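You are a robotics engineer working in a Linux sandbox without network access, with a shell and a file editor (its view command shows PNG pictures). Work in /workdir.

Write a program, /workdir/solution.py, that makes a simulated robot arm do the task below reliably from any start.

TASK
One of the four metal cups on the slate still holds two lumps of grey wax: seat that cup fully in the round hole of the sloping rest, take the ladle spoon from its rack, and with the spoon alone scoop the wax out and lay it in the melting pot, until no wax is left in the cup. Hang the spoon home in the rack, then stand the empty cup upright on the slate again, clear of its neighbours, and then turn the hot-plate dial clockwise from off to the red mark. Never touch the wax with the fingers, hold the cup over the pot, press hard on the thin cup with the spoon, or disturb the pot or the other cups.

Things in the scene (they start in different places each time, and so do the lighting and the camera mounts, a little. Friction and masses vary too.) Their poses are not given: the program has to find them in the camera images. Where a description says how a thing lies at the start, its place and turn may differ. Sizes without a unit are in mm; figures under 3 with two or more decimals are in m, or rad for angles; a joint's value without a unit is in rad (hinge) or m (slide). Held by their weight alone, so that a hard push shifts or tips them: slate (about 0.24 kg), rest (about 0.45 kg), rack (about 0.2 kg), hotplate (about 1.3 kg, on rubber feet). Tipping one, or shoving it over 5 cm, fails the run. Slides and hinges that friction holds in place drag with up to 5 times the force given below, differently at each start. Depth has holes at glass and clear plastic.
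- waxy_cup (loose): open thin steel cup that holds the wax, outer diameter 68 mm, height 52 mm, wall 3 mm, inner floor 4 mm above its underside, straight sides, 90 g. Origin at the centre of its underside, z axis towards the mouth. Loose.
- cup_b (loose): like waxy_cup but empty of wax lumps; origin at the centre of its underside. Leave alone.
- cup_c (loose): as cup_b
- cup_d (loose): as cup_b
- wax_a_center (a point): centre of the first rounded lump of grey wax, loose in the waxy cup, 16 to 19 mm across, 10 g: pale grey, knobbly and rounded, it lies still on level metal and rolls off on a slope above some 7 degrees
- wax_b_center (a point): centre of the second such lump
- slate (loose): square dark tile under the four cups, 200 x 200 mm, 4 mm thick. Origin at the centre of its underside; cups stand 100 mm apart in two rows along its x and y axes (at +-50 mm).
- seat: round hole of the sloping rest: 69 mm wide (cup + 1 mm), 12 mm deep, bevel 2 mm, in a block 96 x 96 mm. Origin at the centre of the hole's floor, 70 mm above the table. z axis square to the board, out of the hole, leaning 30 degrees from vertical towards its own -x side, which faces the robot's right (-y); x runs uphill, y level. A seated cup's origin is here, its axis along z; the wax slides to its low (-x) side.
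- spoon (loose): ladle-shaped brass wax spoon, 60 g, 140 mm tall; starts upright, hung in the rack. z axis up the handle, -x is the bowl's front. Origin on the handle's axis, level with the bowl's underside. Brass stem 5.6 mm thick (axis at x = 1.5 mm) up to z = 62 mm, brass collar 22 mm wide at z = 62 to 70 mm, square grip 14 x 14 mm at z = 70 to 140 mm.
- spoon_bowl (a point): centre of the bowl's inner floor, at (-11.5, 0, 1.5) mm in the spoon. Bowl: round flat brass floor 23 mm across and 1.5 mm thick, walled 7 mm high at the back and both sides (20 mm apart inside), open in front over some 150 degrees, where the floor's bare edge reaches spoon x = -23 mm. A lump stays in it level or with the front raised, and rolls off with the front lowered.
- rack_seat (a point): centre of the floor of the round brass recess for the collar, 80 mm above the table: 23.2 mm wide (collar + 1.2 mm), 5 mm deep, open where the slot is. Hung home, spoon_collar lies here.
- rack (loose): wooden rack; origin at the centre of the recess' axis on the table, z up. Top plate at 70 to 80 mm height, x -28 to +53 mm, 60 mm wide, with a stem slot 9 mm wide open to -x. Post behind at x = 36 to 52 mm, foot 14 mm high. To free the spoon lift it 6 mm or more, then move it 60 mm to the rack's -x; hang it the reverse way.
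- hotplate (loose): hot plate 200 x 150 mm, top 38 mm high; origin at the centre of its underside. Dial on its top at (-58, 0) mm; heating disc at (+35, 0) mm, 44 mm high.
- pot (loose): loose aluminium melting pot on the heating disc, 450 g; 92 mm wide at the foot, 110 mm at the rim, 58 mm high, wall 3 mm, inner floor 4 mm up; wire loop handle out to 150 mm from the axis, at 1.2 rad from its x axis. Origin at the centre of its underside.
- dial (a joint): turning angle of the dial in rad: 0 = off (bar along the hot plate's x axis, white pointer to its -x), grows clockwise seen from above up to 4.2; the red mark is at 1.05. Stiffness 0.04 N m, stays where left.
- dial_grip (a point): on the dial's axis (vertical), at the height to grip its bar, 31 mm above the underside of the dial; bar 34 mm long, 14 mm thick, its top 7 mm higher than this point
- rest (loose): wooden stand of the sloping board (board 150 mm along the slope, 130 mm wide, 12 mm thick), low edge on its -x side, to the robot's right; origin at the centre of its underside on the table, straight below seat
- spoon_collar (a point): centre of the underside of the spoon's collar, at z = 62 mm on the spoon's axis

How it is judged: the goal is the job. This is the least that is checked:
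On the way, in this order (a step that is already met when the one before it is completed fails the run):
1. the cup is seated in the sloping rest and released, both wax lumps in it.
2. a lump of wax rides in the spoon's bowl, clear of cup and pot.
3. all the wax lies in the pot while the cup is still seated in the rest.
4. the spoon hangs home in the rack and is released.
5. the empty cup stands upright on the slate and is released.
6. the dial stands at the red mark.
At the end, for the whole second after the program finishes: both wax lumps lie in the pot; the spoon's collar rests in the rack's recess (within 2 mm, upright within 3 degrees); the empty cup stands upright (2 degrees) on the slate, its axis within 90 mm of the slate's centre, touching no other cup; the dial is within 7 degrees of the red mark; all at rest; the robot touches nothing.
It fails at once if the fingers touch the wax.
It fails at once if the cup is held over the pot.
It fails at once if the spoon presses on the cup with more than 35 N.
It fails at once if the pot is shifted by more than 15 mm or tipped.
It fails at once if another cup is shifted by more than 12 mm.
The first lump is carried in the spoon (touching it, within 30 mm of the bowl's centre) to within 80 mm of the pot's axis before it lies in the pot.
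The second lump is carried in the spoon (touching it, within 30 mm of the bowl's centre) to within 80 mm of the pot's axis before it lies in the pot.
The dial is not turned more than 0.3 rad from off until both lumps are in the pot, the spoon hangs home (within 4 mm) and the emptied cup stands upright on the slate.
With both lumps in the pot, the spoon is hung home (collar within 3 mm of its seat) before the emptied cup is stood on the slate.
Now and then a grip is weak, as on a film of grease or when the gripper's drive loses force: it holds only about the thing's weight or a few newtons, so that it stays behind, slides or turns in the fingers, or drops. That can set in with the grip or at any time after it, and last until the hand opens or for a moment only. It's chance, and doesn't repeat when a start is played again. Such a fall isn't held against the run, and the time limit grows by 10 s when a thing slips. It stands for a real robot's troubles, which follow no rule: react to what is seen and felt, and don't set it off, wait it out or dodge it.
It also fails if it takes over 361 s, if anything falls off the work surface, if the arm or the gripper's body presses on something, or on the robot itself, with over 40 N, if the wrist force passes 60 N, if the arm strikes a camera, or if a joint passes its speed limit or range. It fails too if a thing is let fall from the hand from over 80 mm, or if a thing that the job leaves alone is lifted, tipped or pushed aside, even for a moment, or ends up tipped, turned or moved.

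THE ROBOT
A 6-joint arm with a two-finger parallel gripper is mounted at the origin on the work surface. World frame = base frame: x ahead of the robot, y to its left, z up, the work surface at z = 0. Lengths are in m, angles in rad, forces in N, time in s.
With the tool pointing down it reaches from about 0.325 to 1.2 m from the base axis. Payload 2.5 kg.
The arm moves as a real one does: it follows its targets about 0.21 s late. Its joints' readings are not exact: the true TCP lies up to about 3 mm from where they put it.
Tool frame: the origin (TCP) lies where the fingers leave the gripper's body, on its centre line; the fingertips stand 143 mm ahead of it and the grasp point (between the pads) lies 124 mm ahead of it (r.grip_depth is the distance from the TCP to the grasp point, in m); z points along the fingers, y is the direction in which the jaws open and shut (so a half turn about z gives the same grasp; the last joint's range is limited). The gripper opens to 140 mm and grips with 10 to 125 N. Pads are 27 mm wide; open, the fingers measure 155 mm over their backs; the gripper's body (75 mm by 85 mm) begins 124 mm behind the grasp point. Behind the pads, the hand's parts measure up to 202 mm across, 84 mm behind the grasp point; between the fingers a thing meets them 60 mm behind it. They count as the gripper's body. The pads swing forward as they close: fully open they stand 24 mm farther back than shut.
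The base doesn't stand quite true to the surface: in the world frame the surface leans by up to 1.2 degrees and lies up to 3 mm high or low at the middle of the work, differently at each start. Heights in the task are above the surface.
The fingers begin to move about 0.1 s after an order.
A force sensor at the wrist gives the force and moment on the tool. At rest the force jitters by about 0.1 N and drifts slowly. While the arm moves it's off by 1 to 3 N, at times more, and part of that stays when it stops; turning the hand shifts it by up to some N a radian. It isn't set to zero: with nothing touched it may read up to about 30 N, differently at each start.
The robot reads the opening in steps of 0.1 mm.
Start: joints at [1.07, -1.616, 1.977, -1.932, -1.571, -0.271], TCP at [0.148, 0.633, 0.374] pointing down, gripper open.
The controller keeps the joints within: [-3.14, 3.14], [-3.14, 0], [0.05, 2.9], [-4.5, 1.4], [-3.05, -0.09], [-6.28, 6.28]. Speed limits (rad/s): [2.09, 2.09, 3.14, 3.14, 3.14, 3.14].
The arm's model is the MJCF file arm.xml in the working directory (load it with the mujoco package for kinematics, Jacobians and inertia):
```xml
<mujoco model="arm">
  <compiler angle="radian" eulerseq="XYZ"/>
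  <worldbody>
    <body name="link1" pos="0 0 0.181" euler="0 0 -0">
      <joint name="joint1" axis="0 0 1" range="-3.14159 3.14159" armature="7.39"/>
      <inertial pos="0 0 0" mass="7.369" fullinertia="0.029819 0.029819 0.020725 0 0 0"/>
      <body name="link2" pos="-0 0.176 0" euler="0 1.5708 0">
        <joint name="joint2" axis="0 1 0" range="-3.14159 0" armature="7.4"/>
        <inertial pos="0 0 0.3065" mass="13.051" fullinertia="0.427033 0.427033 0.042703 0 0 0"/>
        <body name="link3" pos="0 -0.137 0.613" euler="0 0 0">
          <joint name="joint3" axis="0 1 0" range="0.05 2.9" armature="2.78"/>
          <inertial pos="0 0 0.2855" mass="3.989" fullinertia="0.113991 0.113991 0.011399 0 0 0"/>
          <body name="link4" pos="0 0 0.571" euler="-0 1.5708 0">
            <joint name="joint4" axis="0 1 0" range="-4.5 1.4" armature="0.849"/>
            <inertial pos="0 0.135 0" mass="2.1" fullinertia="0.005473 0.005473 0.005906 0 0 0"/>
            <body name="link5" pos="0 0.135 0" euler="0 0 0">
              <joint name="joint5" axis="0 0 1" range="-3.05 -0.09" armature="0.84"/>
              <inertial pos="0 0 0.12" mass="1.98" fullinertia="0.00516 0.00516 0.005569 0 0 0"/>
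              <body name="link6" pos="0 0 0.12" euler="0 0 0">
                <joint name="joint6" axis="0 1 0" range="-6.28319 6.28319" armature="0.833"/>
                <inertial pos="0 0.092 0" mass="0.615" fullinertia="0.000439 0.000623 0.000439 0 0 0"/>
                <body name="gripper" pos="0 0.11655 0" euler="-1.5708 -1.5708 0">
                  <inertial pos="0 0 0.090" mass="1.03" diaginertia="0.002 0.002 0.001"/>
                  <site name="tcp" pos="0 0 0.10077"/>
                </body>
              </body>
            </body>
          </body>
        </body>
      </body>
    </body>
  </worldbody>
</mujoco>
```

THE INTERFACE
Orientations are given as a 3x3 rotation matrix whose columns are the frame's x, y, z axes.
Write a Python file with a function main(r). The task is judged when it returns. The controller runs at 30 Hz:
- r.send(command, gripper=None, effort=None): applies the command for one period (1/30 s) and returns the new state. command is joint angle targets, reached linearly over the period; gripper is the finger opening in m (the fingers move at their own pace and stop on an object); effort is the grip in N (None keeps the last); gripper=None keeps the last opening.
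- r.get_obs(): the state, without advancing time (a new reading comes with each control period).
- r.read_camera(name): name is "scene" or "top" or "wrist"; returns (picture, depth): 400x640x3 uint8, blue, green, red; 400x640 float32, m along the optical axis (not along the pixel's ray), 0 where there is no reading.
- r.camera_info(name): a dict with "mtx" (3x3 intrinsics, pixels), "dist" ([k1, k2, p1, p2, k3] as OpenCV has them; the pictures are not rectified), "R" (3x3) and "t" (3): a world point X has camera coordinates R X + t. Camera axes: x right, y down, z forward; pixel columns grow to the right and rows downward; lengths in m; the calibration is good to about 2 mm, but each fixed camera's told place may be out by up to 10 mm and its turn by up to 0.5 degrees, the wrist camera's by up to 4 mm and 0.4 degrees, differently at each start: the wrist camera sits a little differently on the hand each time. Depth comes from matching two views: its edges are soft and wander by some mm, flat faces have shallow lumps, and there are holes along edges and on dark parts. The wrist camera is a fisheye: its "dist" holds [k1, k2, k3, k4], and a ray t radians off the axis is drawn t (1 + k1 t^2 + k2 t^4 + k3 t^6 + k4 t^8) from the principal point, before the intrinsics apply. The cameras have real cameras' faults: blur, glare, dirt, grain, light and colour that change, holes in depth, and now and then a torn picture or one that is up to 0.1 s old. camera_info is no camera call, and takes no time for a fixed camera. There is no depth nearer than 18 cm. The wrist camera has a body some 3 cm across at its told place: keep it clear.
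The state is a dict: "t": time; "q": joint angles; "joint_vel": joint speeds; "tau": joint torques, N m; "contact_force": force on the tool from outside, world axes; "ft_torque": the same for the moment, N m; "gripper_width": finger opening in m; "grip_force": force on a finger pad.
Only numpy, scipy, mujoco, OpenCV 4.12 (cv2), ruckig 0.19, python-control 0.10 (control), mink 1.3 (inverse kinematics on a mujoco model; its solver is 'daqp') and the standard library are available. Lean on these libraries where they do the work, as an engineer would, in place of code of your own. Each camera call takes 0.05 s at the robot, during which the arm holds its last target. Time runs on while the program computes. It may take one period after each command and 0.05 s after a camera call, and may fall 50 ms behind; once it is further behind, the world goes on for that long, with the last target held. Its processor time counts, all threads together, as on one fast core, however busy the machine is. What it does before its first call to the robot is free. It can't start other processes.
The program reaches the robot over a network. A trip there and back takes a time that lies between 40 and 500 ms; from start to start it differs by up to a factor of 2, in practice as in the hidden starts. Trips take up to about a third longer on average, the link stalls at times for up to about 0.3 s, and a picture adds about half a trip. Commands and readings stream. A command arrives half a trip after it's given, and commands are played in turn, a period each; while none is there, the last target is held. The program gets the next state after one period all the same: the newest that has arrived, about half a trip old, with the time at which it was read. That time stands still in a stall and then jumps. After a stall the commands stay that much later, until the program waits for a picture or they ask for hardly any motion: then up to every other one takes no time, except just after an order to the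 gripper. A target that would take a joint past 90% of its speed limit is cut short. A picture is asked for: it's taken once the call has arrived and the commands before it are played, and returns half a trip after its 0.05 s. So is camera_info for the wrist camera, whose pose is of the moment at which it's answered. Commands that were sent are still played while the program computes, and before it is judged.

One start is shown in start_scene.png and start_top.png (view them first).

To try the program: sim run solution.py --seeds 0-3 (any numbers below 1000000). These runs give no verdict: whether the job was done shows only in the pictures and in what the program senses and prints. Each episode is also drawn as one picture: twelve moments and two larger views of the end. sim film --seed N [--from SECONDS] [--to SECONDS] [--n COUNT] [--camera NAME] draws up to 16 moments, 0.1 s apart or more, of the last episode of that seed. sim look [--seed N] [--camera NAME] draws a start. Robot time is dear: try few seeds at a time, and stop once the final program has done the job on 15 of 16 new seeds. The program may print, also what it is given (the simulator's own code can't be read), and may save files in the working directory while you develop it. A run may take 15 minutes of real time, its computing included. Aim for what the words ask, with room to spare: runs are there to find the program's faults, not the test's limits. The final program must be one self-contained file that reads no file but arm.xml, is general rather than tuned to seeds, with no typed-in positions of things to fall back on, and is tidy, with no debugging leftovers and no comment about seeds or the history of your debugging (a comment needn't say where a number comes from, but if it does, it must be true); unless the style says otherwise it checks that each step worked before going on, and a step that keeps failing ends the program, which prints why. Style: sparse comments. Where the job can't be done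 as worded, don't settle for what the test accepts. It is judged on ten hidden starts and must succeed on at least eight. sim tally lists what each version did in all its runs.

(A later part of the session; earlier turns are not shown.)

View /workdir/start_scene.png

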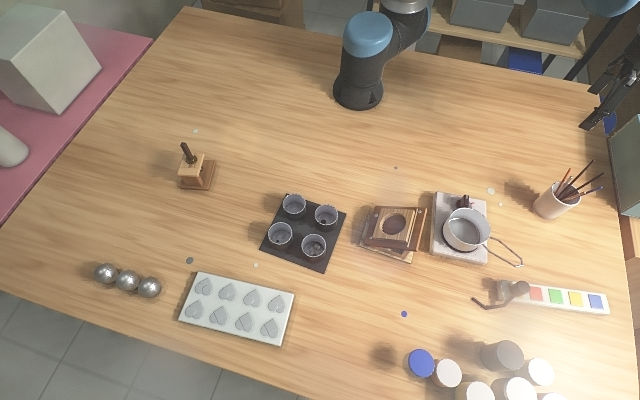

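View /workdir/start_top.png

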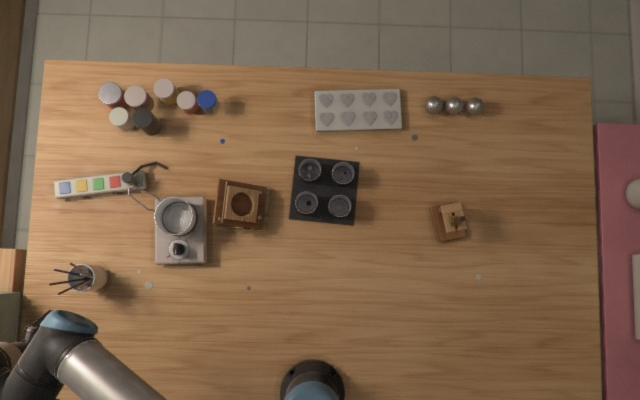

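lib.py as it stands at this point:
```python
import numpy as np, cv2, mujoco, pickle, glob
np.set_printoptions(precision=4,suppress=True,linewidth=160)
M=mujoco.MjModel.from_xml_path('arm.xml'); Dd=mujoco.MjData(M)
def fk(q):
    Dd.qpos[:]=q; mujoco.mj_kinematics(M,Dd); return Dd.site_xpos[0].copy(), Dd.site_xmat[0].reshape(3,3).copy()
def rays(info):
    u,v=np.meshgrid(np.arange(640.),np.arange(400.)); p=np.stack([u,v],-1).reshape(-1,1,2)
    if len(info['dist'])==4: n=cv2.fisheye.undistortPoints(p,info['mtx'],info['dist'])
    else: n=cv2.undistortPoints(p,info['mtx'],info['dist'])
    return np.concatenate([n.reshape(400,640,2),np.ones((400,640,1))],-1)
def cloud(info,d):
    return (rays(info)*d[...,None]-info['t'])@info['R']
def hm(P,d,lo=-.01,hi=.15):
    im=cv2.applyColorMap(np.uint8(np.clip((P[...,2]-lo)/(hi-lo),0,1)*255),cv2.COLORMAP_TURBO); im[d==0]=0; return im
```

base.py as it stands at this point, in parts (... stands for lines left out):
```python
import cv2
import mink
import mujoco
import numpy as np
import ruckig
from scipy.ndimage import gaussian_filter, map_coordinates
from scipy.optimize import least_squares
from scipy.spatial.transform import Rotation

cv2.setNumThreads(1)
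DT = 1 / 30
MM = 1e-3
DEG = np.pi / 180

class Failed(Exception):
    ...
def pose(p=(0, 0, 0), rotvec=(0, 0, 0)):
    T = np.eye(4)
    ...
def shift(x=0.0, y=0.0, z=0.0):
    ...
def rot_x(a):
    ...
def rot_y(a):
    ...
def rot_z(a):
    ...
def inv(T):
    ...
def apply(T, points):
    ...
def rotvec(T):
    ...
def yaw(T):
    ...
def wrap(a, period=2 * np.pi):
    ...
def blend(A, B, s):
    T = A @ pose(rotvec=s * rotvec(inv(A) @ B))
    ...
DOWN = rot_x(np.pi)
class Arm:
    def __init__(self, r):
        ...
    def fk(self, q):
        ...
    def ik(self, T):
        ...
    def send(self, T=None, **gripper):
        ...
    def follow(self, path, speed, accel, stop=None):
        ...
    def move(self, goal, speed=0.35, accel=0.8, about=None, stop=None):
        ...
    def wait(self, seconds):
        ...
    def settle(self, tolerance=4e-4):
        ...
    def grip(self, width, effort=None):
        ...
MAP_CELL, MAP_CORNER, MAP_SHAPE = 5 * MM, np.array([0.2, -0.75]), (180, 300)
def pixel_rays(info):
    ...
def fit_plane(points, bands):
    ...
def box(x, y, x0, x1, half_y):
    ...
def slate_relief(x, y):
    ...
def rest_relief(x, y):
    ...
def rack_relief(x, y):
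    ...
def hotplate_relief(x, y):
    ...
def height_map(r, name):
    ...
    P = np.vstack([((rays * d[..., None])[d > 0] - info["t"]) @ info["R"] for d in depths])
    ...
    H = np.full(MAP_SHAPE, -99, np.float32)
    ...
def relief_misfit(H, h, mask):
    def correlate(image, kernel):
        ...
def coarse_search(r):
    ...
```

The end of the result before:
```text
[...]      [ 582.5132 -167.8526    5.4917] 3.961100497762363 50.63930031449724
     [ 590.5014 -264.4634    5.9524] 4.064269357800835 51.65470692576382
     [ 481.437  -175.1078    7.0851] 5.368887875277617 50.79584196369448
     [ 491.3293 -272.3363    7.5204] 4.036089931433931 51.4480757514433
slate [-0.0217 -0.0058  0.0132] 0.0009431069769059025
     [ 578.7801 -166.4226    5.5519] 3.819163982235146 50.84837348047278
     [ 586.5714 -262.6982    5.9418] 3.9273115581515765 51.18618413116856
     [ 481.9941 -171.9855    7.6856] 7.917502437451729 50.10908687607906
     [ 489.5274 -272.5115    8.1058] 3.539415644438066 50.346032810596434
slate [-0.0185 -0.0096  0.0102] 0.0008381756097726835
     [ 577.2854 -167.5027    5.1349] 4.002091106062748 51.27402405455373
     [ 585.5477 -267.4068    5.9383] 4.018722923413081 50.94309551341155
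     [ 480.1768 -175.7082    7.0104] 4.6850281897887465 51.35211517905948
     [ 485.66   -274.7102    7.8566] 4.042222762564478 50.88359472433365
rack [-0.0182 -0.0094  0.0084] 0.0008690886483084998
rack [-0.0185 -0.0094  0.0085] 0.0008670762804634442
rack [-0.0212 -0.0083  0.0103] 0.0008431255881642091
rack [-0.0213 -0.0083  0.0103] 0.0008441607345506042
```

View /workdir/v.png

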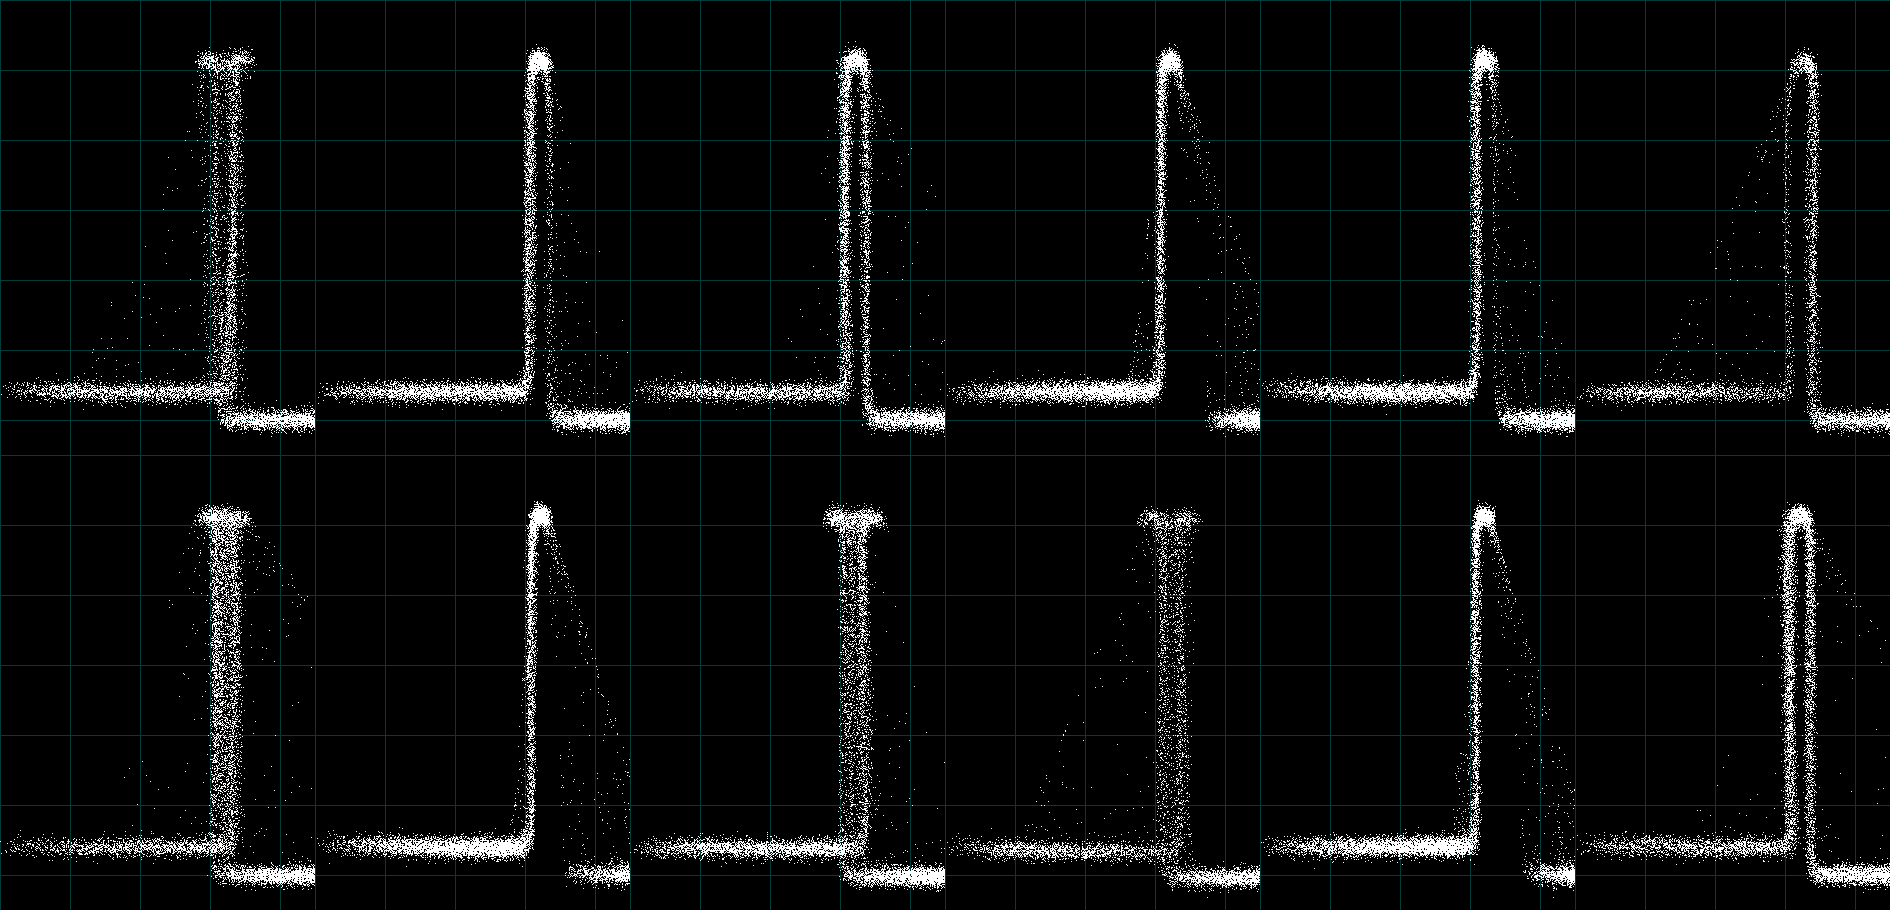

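```bash
cd /workdir; cat > a.py <<'E'
from lib import *
from base import *
import matplotlib; matplotlib.use('Agg'); import matplotlib.pyplot as plt
fig,ax=plt.subplots(4,3,figsize=(20,20))
D=pickle.load(open(sorted(glob.glob('d/p1*'))[1],'rb')); S=D['shots']
for row,(i,n) in enumerate([(1,'hotplate'),(3,'rest'),(7,'rack'),(5,'rack')]):
    s=S[i]; P=cloud(s['info'],s['d'])[s['d']>0]
    k=fit_plane(P[P[:,2]<.025][::5],(.02,.008,.003,.002,.002))
    x,y,a=D['found'][n]; L=shift(x,y,k@[x,y,1])@pose(rotvec=(k[1],-k[0],0))@rot_z(a)
    if n=='rest': L=L@shift(0,0,.07)@rot_y(-30*DEG)
    Q=apply(inv(L),P)*1e3; Q=Q[(abs(Q[:,0])<120)&(abs(Q[:,1])<(100 if n!='rack' else 60))&(Q[:,2]<160)]
    ax[row,0].scatter(Q[:,0],Q[:,1],c=Q[:,2],s=1,cmap='turbo'); ax[row,1].scatter(Q[:,0],Q[:,2],s=.1); ax[row,2].scatter(Q[:,1],Q[:,2],s=.1)
for a in ax.flat: a.set_aspect('equal'); a.grid(); a.minorticks_on()
plt.tight_layout(); plt.savefig('v.png',dpi=95)
ims=[]
for f in sorted(glob.glob('d/p1*')):
    S=pickle.load(open(f,'rb'))['shots']
    ims.append(np.hstack([cv2.resize(S[i]['im'][y:y+160,x:x+160],None,fx=4,fy=4,interpolation=cv2.INTER_CUBIC) for i,x,y in ((1,230,130),(7,235,120),(10,230,110))]))
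cv2.imwrite('w.png',np.vstack(ims))
E
python a.py
```

View /workdir/v.png

View /workdir/w.png

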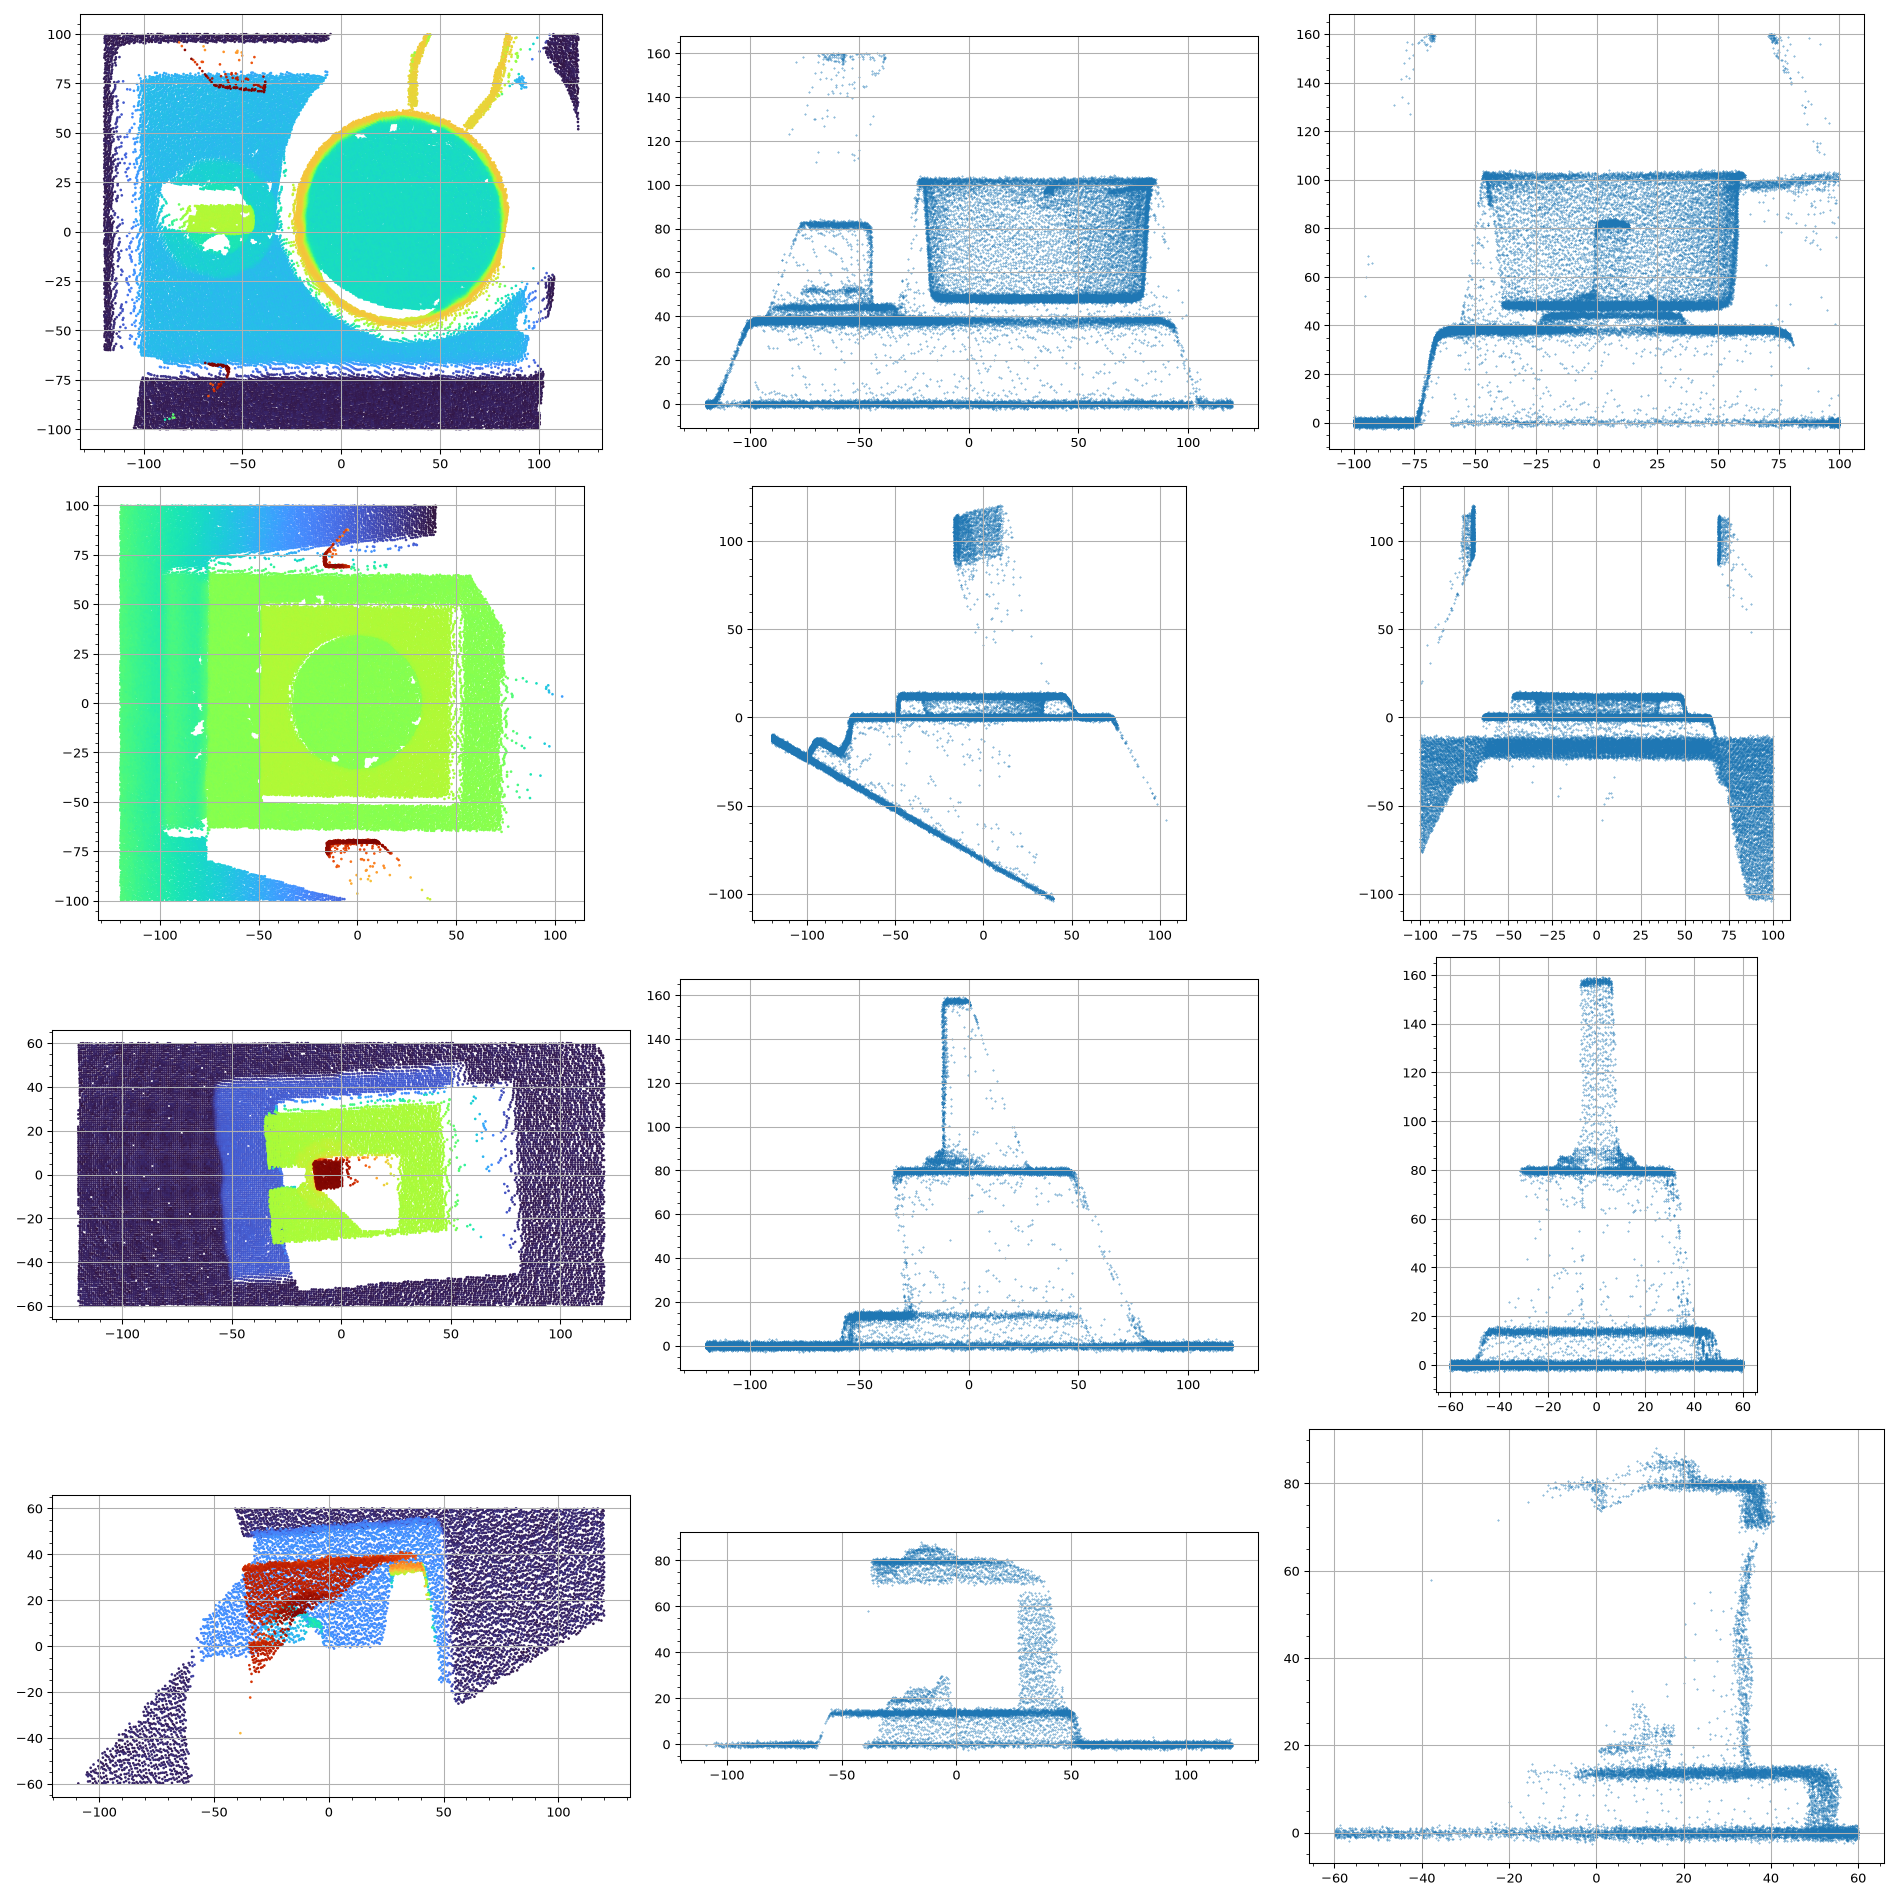

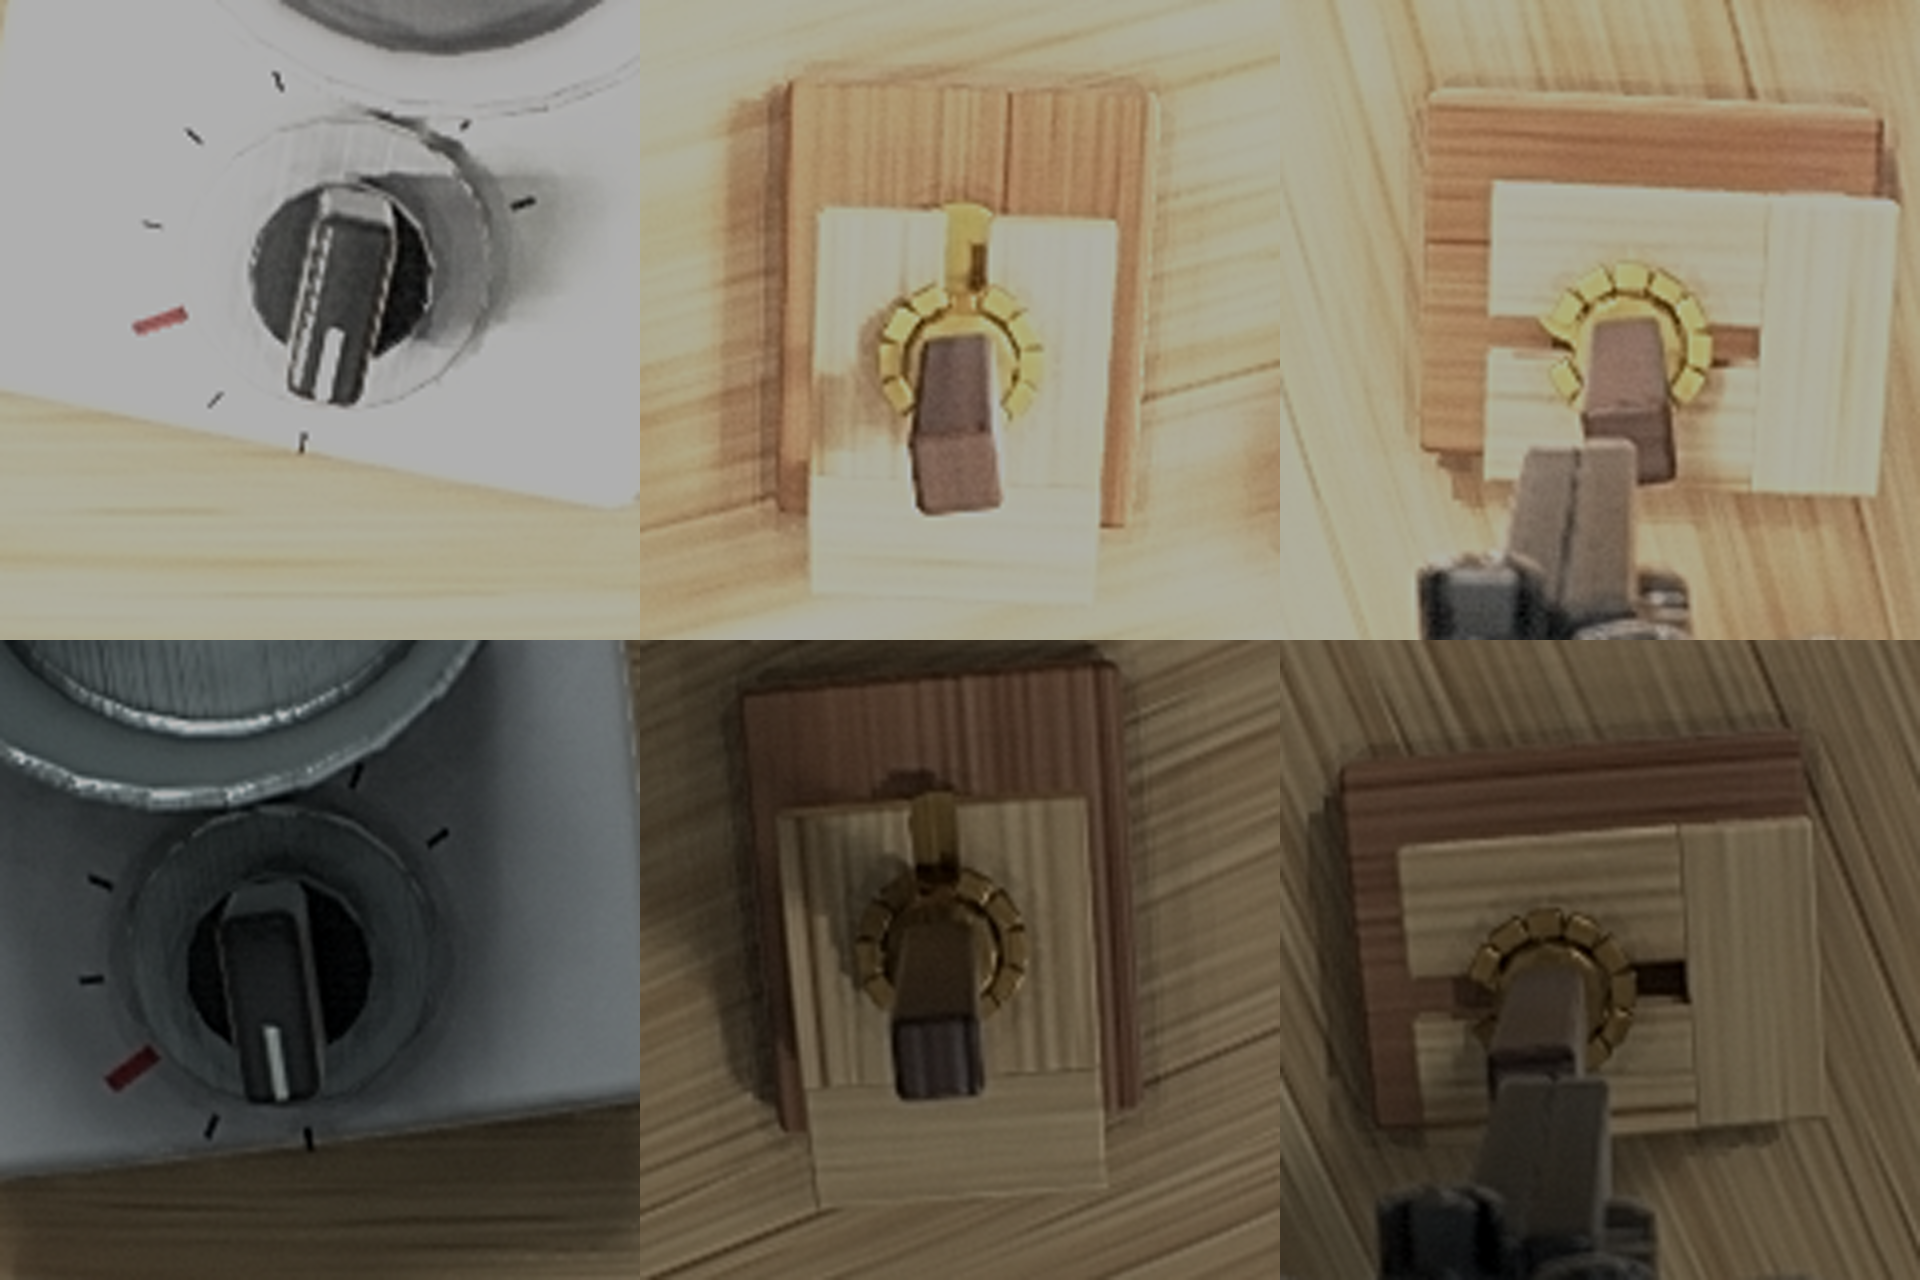

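```bash
cd /workdir; cat > a.py <<'E'
from lib import *
import matplotlib; matplotlib.use('Agg'); import matplotlib.pyplot as plt
fig,ax=plt.subplots(4,1,figsize=(18,14))
D=pickle.load(open(sorted(glob.glob('d/p1*'))[0],'rb')); L=D['log']
qc=np.array([l[0] for l in L]); q=np.array([l[1]['q'] for l in L]); t=np.array([l[1]['t'] for l in L])
ax[0].semilogy(abs(q-qc).max(1),'.-'); ax[0].semilogy(abs(np.diff(qc,axis=0)).max(1)+1e-6)
ax[1].plot([l[1]['contact_force'] for l in L]); ax[2].plot([l[1]['ft_torque'] for l in L]); ax[3].plot([l[1]['gripper_width'] for l in L]);ax[3].plot(np.diff(t).clip(0,.2))
for a in ax: a.grid()
plt.tight_layout(); plt.savefig('v.png',dpi=90)
E
python a.py
```

View /workdir/v.png

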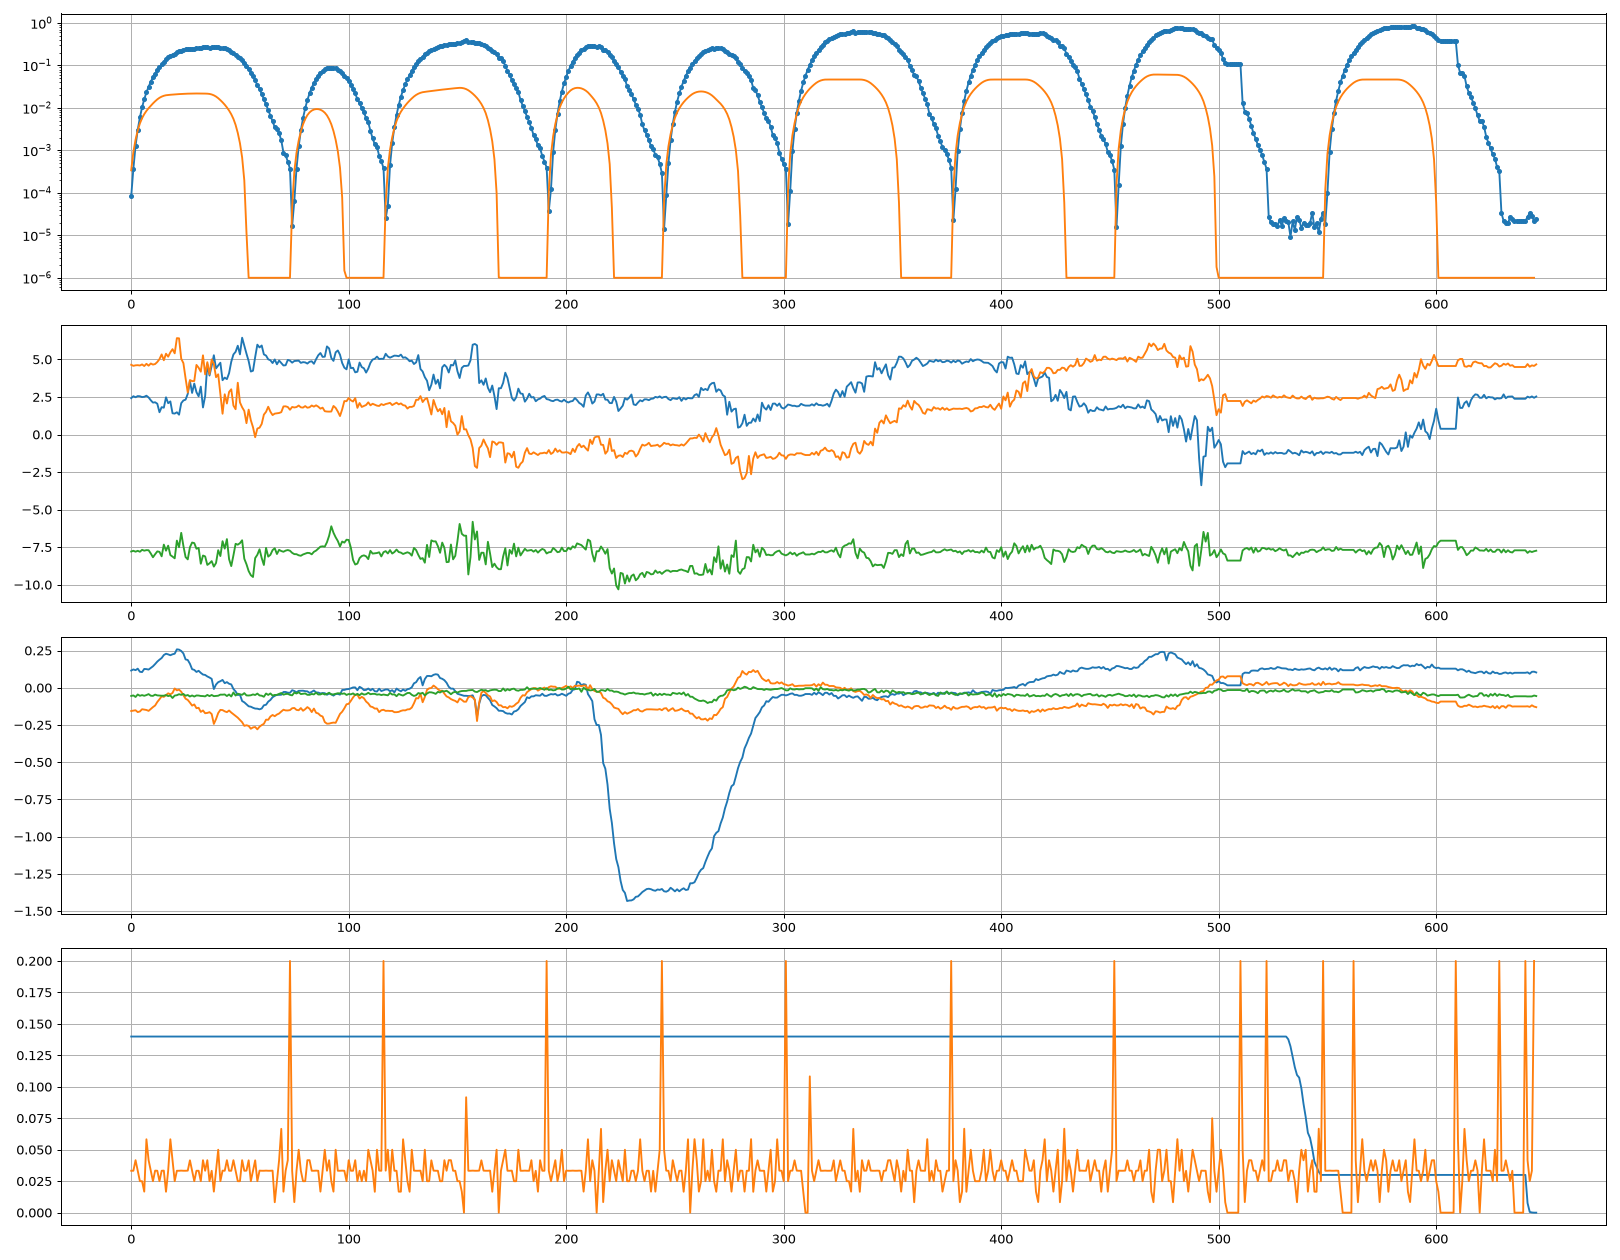

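```bash
cd /workdir; cat > perc.py <<'E'


# ---------------------------------------------------------------- shapes
# A shape is an array of surface samples, rows (x, y, z, nx, ny, nz); sizes are given in mm.

def spaced(a, b, step):
    n = max(1, round(abs(b - a) / step))
    return a + (np.arange(n) + 0.5) / n * (b - a)


def cuboid(xs, ys, zs, step=1.5):
    rows, spans = [], (xs, ys, zs)
    for axis in range(3):
        for side in (0, 1):
            axes = [[s[side]] if i == axis else spaced(*s, step) for i, s in enumerate(spans)]
            points = np.stack(np.meshgrid(*axes), -1).reshape(-1, 3)
            rows.append(np.c_[points * MM, np.tile(np.eye(3)[axis] * (2 * side - 1), (len(points), 1))])
    return np.vstack(rows)


def flat(xs, ys, z, step=3.0):
    S = cuboid(xs, ys, (z - 1, z), step)
    return S[S[:, 5] > 0]


def lathe(profile, x=0.0, step=1.5):
    """Turns a profile of (radius, z) about z; its outside lies to the left of the way it runs."""
    rows = []
    for a, b in zip(np.array(profile[:-1], float), np.array(profile[1:], float)):
        length = np.linalg.norm(b - a)
        dr, dz = (b - a) / length
        for s in spaced(0, length, step):
            radius, z = a + s * np.array([dr, dz])
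            t = spaced(0, 2 * np.pi, step / max(radius, step))
            c, s, one = np.cos(t), np.sin(t), np.ones_like(t)
            rows.append(np.c_[(x + radius * c) * MM, radius * s * MM, z * MM * one, -dz * c, -dz * s, dr * one])
    return np.vstack(rows)


def placed(T, S):
    return np.c_[apply(T, S[:, :3]), S[:, 3:] @ T[:3, :3].T]


def radius(P, x=0.0):
    return np.hypot(P[:, 0] - x, P[:, 1])


def outside(S, xs, half_y):
    return S[~box(S[:, 0] / MM, S[:, 1] / MM, *xs, half_y)]


def seat_shape():
    block = cuboid((-48, 48), (-48, 48), (0, 12))
    board = outside(cuboid((-75, 75), (-65, 65), (-12, 0), 2), (-48, 48), 48)
    hole = lathe([(0, 0), (34.5, 0), (34.5, 10), (36.5, 12)])
    return np.vstack([block[radius(block) > 36.5 * MM], board, hole])


def rack_shape():
    plate = outside(cuboid((-28, 53), (-30, 30), (70, 80)), (-29, 28), 4.5)
    table = outside(flat((-85, 85), (-75, 75), 0), (-56, 60), 50)
    foot = cuboid((-50, 54), (-45, 45), (0, 14), 2)
    return np.vstack([plate[radius(plate) > 17 * MM], foot, table])


def bowl_shape():
    wall = lathe([(10, 1.5), (10, 7), (11.5, 7), (11.5, 0)], -11.5, 1)
    return np.vstack([lathe([(0, 1.5), (11.5, 1.5), (11.5, 0)], -11.5, 1), wall[wall[:, 0] > -14.5 * MM]])


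def hotplate_shape():
    body = cuboid((-100, 100), (-75, 75), (4, 38), 2.5)
    body = body[(radius(body, 35 * MM) > 56 * MM) & (radius(body, -58 * MM) > 33 * MM)]
    return np.vstack([body, outside(flat((-130, 130), (-105, 105), 0, 4), (-104, 104), 79)])


CUP = lathe([(0, 4), (31, 4), (31, 52), (34, 52), (34, 0)])
STANDING_CUP = np.vstack([CUP, lathe([(34, 0), (46, 0)])])
SEAT = seat_shape()
RACK = rack_shape()
HANDLE = np.vstack([cuboid((-7, 7), (-7, 7), (70, 140), 1), lathe([(8, 70), (11, 70), (11, 62)], step=1)])
SPOON = np.vstack([HANDLE, bowl_shape(), lathe([(2.8, 62), (2.8, 7)], 1.5, 1)])
HOTPLATE = hotplate_shape()
POT = lathe([(0, 4), (44, 4), (52, 58), (55, 58), (46, 0)], step=2)
BAR = cuboid((-17, 17), (-7, 7), (14, 38), 1)


# ---------------------------------------------------------------- wrist camera

class View:
    """One wrist picture as a cloud of points in the camera's frame."""

    def __init__(self, picture, depth, rays, tool):
        self.picture, self.tool = picture, tool
        # Steep jumps in depth are smeared edges, not surfaces.
        valid = np.float32(depth > 0)
        far = cv2.dilate(depth, np.ones((3, 3)))
        near = cv2.erode(np.where(valid, depth, 9).astype(np.float32), np.ones((3, 3)))
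        keep = (depth > 0) & (far - near < 0.06 * depth)
        self.cloud = rays[keep] * depth[keep, None]


def register(shape, T, clouds, slack=8 * MM, tilt=0.1, turn=0.1):
    """Fits a shape at about T to clouds of (points, eye), trusting T to the given slack, tilt and turn.

    Returns the pose and the share of the nearby points that lie on the shape.
    """
    low, high = shape[:, :3].min(0) - slack - 2 * MM, shape[:, :3].max(0) + slack + 2 * MM
    sets = []
    for points, eye in clouds:
        P = apply(inv(T), points)
        P = P[((P > low) & (P < high)).all(1)]
        sight = apply(inv(T), eye) - shape[:, :3]
        S = shape[(sight * shape[:, 3:]).sum(1) > 0]
        sets.append((P[::1 + len(P) // 9000], S, cKDTree(S[:, :3])))
    prior = 1 / np.array([slack, slack, slack, tilt, tilt, turn]) ** 2
    D = np.eye(4)
    gates = np.r_[np.geomspace(slack + 2 * MM, 2.5 * MM, 12), [2.5 * MM] * 8]
    for i, gate in enumerate(gates):
        rows = []
        for P, S, tree in sets:
            Q = apply(D, P[::4] if i < 12 else P)
            distance, index = tree.query(Q, distance_upper_bound=gate + 1.5 * MM)
            hit = np.isfinite(distance)
            rows.append(np.c_[Q[hit], S[index[hit]]])
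        Q, M, N = np.split(np.vstack(rows), 3, axis=1)
        if len(Q) < 10:
            return T, 0.0
        # A point beyond the edge of a face is drawn straight to that edge.
        gap = Q - M
        error, distance = (gap * N).sum(1), np.linalg.norm(gap, axis=1) + 1e-9
        beyond = distance ** 2 - error ** 2 > (2.2 * MM) ** 2
        N[beyond], error[beyond] = gap[beyond] / distance[beyond, None], distance[beyond]
        weight = np.clip(1 - (error / gate) ** 2, 0, 1) ** 2 / (2 * MM) ** 2
        J = np.c_[N, np.cross(Q, N)]
        step = np.linalg.solve(J.T @ (J * weight[:, None]) + np.diag(prior),
                               -J.T @ (weight * error) - prior * np.r_[D[:3, 3], rotvec(D)])
        D = pose(step[:3], step[3:]) @ D
    return T @ inv(D), int((abs(error) < 1.5 * MM).sum())
E
sed -i 's/^from scipy.spatial.transform/from scipy.spatial import cKDTree\nfrom scipy.spatial.transform/' base.py
cat base.py perc.py > bp.py
cat > a.py <<'E'
from lib import *
from bp import *
import time
def show(T): return f"{T[:3,3]*1e3} tilt {T[:2,2]/DEG} yaw {yaw(T)/DEG:.2f}"
for f in sorted(glob.glob('d/p1*')):
    D=pickle.load(open(f,'rb')); S=D['shots']; plane=D['plane']; rays=pixel_rays(S[0]['info'])
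    def F(n):
        x,y,a=D['found'][n]; return shift(x,y,plane@[x,y,1])@rot_z(a)
    for s in S:
        C=np.eye(4); C[:3,:3]=s['info']['R']; C[:3,3]=s['info']['t']; C=inv(C)
        v=View(s['im'],s['d'],rays,None); cl=[(apply(C,v.cloud),C[:3,3])]
        t=time.time(); print(s['tag'])
        def reg(n,sh,T,**k):
            T,c=register(sh,T,cl,**k); print('  ',n,show(T),c,round(time.time()-t,2)); return T
        if s['tag']=='hot':
            H=reg('hot',HOTPLATE,F('hotplate'),slack=.02); H=reg('hot',HOTPLATE,H,slack=.004); reg('pot',POT,H@shift(.035,0,.044),turn=1e-4); B=reg('bar',BAR,H@shift(-.058,0,.044),tilt=1e-4); print('   rel',show(inv(H)@B))
        if s['tag']=='rest':
            T=reg('seat',SEAT,F('rest')@shift(0,0,.07)@rot_y(-30*DEG),slack=.02); reg('seat',SEAT,T,slack=.004)
        if s['tag']=='slate':
            for cx,cy in ((1,1),(1,-1),(-1,1),(-1,-1)): reg('cup',STANDING_CUP,F('slate')@shift(cx*.05,cy*.05,.004),slack=.018,turn=1e-4,tilt=.02)
        if s['tag']=='rack':
            K=reg('rack',RACK,F('rack'),slack=.02);K=reg('rack',RACK,K,slack=.004); B=reg('spoon',HANDLE,K@shift(0,0,.018),slack=.004,tilt=.01); print('   rel',show(inv(K)@B))
E
python a.py
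```

```text
hot
   hot [448.9044 326.3408   8.7401] tilt [-0.1156 -0.7504] yaw -14.74 3236 0.04
   hot [448.4779 326.1992   8.6835] tilt [-0.125  -0.7551] yaw -15.15 4846 0.08
   pot [481.4023 317.3018  52.8529] tilt [-0.0678 -0.7398] yaw -15.14 4978 0.13
   bar [389.8121 336.5965  52.845 ] tilt [-0.125  -0.7551] yaw -13.43 630 0.14
   rel [-59.4037  -4.7051  44.1485] tilt [-0. -0.] yaw 1.72
hot
   hot [439.1742 327.9891   8.8011] tilt [-0.2127 -0.7796] yaw -14.96 3024 0.04
   hot [438.997  328.1297   8.7816] tilt [-0.2095 -0.7863] yaw -14.67 5328 0.08
   pot [482.9215 317.8607  52.9455] tilt [-0.4767 -0.7037] yaw -14.67 4881 0.13
   bar [390.2222 336.558   52.8393] tilt [-0.2095 -0.7863] yaw -12.14 894 0.14
   rel [-49.3168  -3.5695  44.1159] tilt [-0. -0.] yaw 2.53
rest
   seat [680.9907  72.4669  76.2351] tilt [  0.8221 -29.044 ] yaw 92.46 5843 0.05
   seat [680.9726  72.4751  76.2268] tilt [  0.8201 -29.0571] yaw 92.45 7828 0.11
rest
   seat [679.8336  72.1262  75.8282] tilt [  0.7683 -29.0058] yaw 92.36 6476 0.05
   seat [679.8435  72.1527  75.8405] tilt [  0.8023 -29.0018] yaw 92.42 8159 0.11
slate
   cup [ 532.6887 -142.3019    7.0445] tilt [-0.321  -0.1823] yaw 82.50 4127 0.04
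   cup [ 632.3887 -149.444     7.5037] tilt [-0.2576 -0.2956] yaw 82.50 3003 0.08
   cup [ 525.6423 -242.5138    6.4567] tilt [-0.3081 -0.177 ] yaw 82.50 3077 0.12
   cup [ 625.1299 -249.1198    6.9141] tilt [-0.1443 -0.3846] yaw 82.50 3272 0.16
slate
   cup [ 531.0487 -144.8068    7.4628] tilt [ 0.145  -0.4758] yaw 82.50 3290 0.04
   cup [ 631.0351 -152.1364    7.2839] tilt [ 0.0834 -0.4647] yaw 82.50 2900 0.08
   cup [ 523.84   -244.6413    6.5606] tilt [ 0.0785 -0.5989] yaw 82.50 4071 0.12
   cup [ 623.5333 -251.4091    6.289 ] tilt [ 0.0711 -0.6849] yaw 82.50 3117 0.16
slate
   cup [ 533.9278 -146.5695    7.3262] tilt [ 0.2543 -0.0186] yaw 82.50 3217 0.04
   cup [ 633.2805 -153.3785    6.7488] tilt [ 0.4516 -0.2438] yaw 82.50 2867 0.08
   cup [ 526.6989 -246.1009    6.9928] tilt [ 0.2965 -0.2612] yaw 82.50 3266 0.11
   cup [ 615.2979 -251.2353    6.5319] tilt [ 0.3335 -0.1749] yaw 82.50 2332 0.16
rack
   rack [ 461.4521 -409.8895    0.6248] tilt [0.1479 0.0556] yaw -18.24 4335 0.04
   rack [ 463.5596 -409.9079    0.6389] tilt [0.1439 0.0424] yaw -19.57 5854 0.09
   spoon [ 466.3447 -409.9359   18.6029] tilt [ 0.3892 -0.1042] yaw -8.36 1033 0.11
   rel [ 2.5956  0.8787 17.9709] tilt [ 0.2802 -0.0561] yaw 11.21
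rack
   rack [ 452.5381 -404.2477    0.6241] tilt [0.1981 0.0467] yaw -15.96 3589 0.04
   rack [ 452.4936 -404.7383    0.6426] tilt [0.1634 0.0699] yaw -16.24 4834 0.08
   spoon [ 450.5355 -404.2874   14.9189] tilt [0.109  0.0147] yaw -16.03 227 0.1
   rel [-2.0403 -0.1427 14.2713] tilt [-0.0368 -0.0682] yaw 0.21
rack
   rack [ 466.8509 -408.7105    0.5691] tilt [ 0.4383 -0.2336] yaw -17.77 3999 0.04
   rack [ 465.8432 -411.4368    0.5702] tilt [ 0.4544 -0.2529] yaw -18.40 5376 0.09
   spoon [ 464.9723 -410.8547   18.5295] tilt [ 0.5231 -0.6175] yaw -9.63 920 0.1
   rel [-1.1702  0.3076 17.949 ] tilt [ 0.1803 -0.3243] yaw 8.77
rack
   rack [ 465.4341 -410.0773    0.5698] tilt [ 0.4538 -0.2748] yaw -20.12 4234 0.04
   rack [ 465.922  -410.9239    0.5773] tilt [ 0.4666 -0.2256] yaw -19.42 5648 0.09
   spoon [ 464.3359 -410.8985   18.5963] tilt [ 0.529  -0.5248] yaw -10.71 810 0.11
   rel [-1.6662 -0.4851 18.0052] tilt [ 0.1584 -0.2615] yaw 8.70
hot
   hot [471.1106 348.0631   3.1466] tilt [0.8118 0.1952] yaw 5.94 3330 0.04
   hot [470.7694 349.1269   3.1265] tilt [0.7937 0.1949] yaw 5.93 5102 0.08
   pot [501.7022 354.221   46.808 ] tilt [ 1.0579 -0.1961] yaw 5.93 3985 0.12
   bar [410.6297 341.4171  48.014 ] tilt [0.7937 0.1949] yaw 7.12 620 0.13
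   rel [-61.2428  -1.5387  44.0236] tilt [0. 0.] yaw 1.19
hot
   hot [460.287  346.9477   3.149 ] tilt [0.7365 0.1539] yaw 6.27 3520 0.04
   hot [460.197  346.4021   3.1775] tilt [0.7334 0.1367] yaw 5.00 6119 0.09
   pot [503.0383 354.4086  46.606 ] tilt [ 0.5848 -0.1292] yaw 5.00 4265 0.13
   bar [410.5788 341.4817  47.7659] tilt [0.7334 0.1367] yaw 6.73 949 0.14
   rel [-50.4318  -0.6318  43.9377] tilt [0.     0.0001] yaw 1.73
rest
   seat [503.9618  27.1876  72.511 ] tilt [  4.0205 -28.2276] yaw 96.49 5976 0.05
   seat [503.8823  27.1999  72.5238] tilt [  4.0606 -28.2332] yaw 96.47 8019 0.11
rest
   seat [503.1057  27.1259  71.8289] tilt [  4.1062 -28.1804] yaw 96.21 6540 0.05
   seat [503.1377  27.0631  71.7913] tilt [  4.0872 -28.1696] yaw 96.04 8276 0.11
slate
   cup [ 582.872  -164.8492    5.3592] tilt [0.8733 0.3103] yaw 7.50 3233 0.04
   cup [ 590.4863 -264.5084    5.8992] tilt [0.9458 0.4039] yaw 7.50 3382 0.07
   cup [ 483.0335 -172.411     6.8905] tilt [0.9545 0.42  ] yaw 7.50 2436 0.11
   cup [ 491.4588 -272.4674    7.4475] tilt [0.737  0.4328] yaw 7.50 3160 0.16
slate
   cup [ 578.8767 -163.4998    5.2323] tilt [1.02   0.3381] yaw 7.50 3380 0.04
   cup [ 586.6898 -262.6631    5.7262] tilt [1.0474 0.409 ] yaw 7.50 3173 0.08
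   cup [ 479.1568 -171.4471    7.0799] tilt [0.8957 0.461 ] yaw 7.50 2919 0.12
   cup [ 486.9136 -271.0152    7.5831] tilt [0.9107 0.3942] yaw 7.50 3180 0.16
slate
   cup [ 577.255  -167.4879    5.1027] tilt [0.9636 0.5438] yaw 7.50 3209 0.04
   cup [ 585.5076 -267.2809    5.811 ] tilt [1.0584 0.3512] yaw 7.50 3350 0.08
   cup [ 478.0479 -175.1065    6.9296] tilt [1.0109 0.4973] yaw 7.50 3060 0.12
   cup [ 485.7172 -274.7944    7.7961] tilt [0.9436 0.6315] yaw 7.50 3291 0.16
rack
   rack [ 472.1121 -497.5702    4.3735] tilt [1.0626 0.5614] yaw -18.64 4653 0.04
   rack [ 472.2312 -497.6542    4.3604] tilt [1.0775 0.5325] yaw -18.28 6210 0.09
   spoon [ 472.7039 -494.7925   21.829 ] tilt [1.5197 0.2605] yaw -15.45 1035 0.11
   rel [-0.7099  2.6081 17.5002] tilt [ 0.5053 -0.1195] yaw 2.84
rack
   rack [ 466.8081 -494.1725    4.4482] tilt [1.094  0.5165] yaw -22.09 3991 0.04
   rack [ 467.6177 -494.0676    4.44  ] tilt [1.0514 0.5177] yaw -21.58 5305 0.09
   spoon [ 472.9442 -495.3084   21.9367] tilt [1.3372 0.3348] yaw -18.19 960 0.1
   rel [ 5.1685  0.5387 17.5796] tilt [ 0.333 -0.065] yaw 3.39
rack
   rack [ 475.0977 -489.1607    4.164 ] tilt [1.2081 0.4354] yaw -23.56 3953 0.04
   rack [ 474.2156 -488.7919    4.1839] tilt [1.2038 0.4394] yaw -24.85 5244 0.09
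   spoon [ 471.4828 -491.6321   21.8027] tilt [ 0.9648 -0.2486] yaw -19.11 1041 0.11
   rel [-1.5649 -4.003  17.5351] tilt [ 0.0723 -0.7247] yaw 5.75
rack
   rack [ 473.0923 -487.7808    4.2212] tilt [1.2349 0.4595] yaw -25.75 4217 0.05
   rack [ 472.9458 -487.8627    4.2364] tilt [1.2343 0.476 ] yaw -25.70 5655 0.1
   spoon [ 471.1098 -484.862    18.8158] tilt [1.005  0.7186] yaw -19.20 456 0.12
   rel [-3.1857  1.6632 14.5609] tilt [-0.3118  0.1192] yaw 6.49
```

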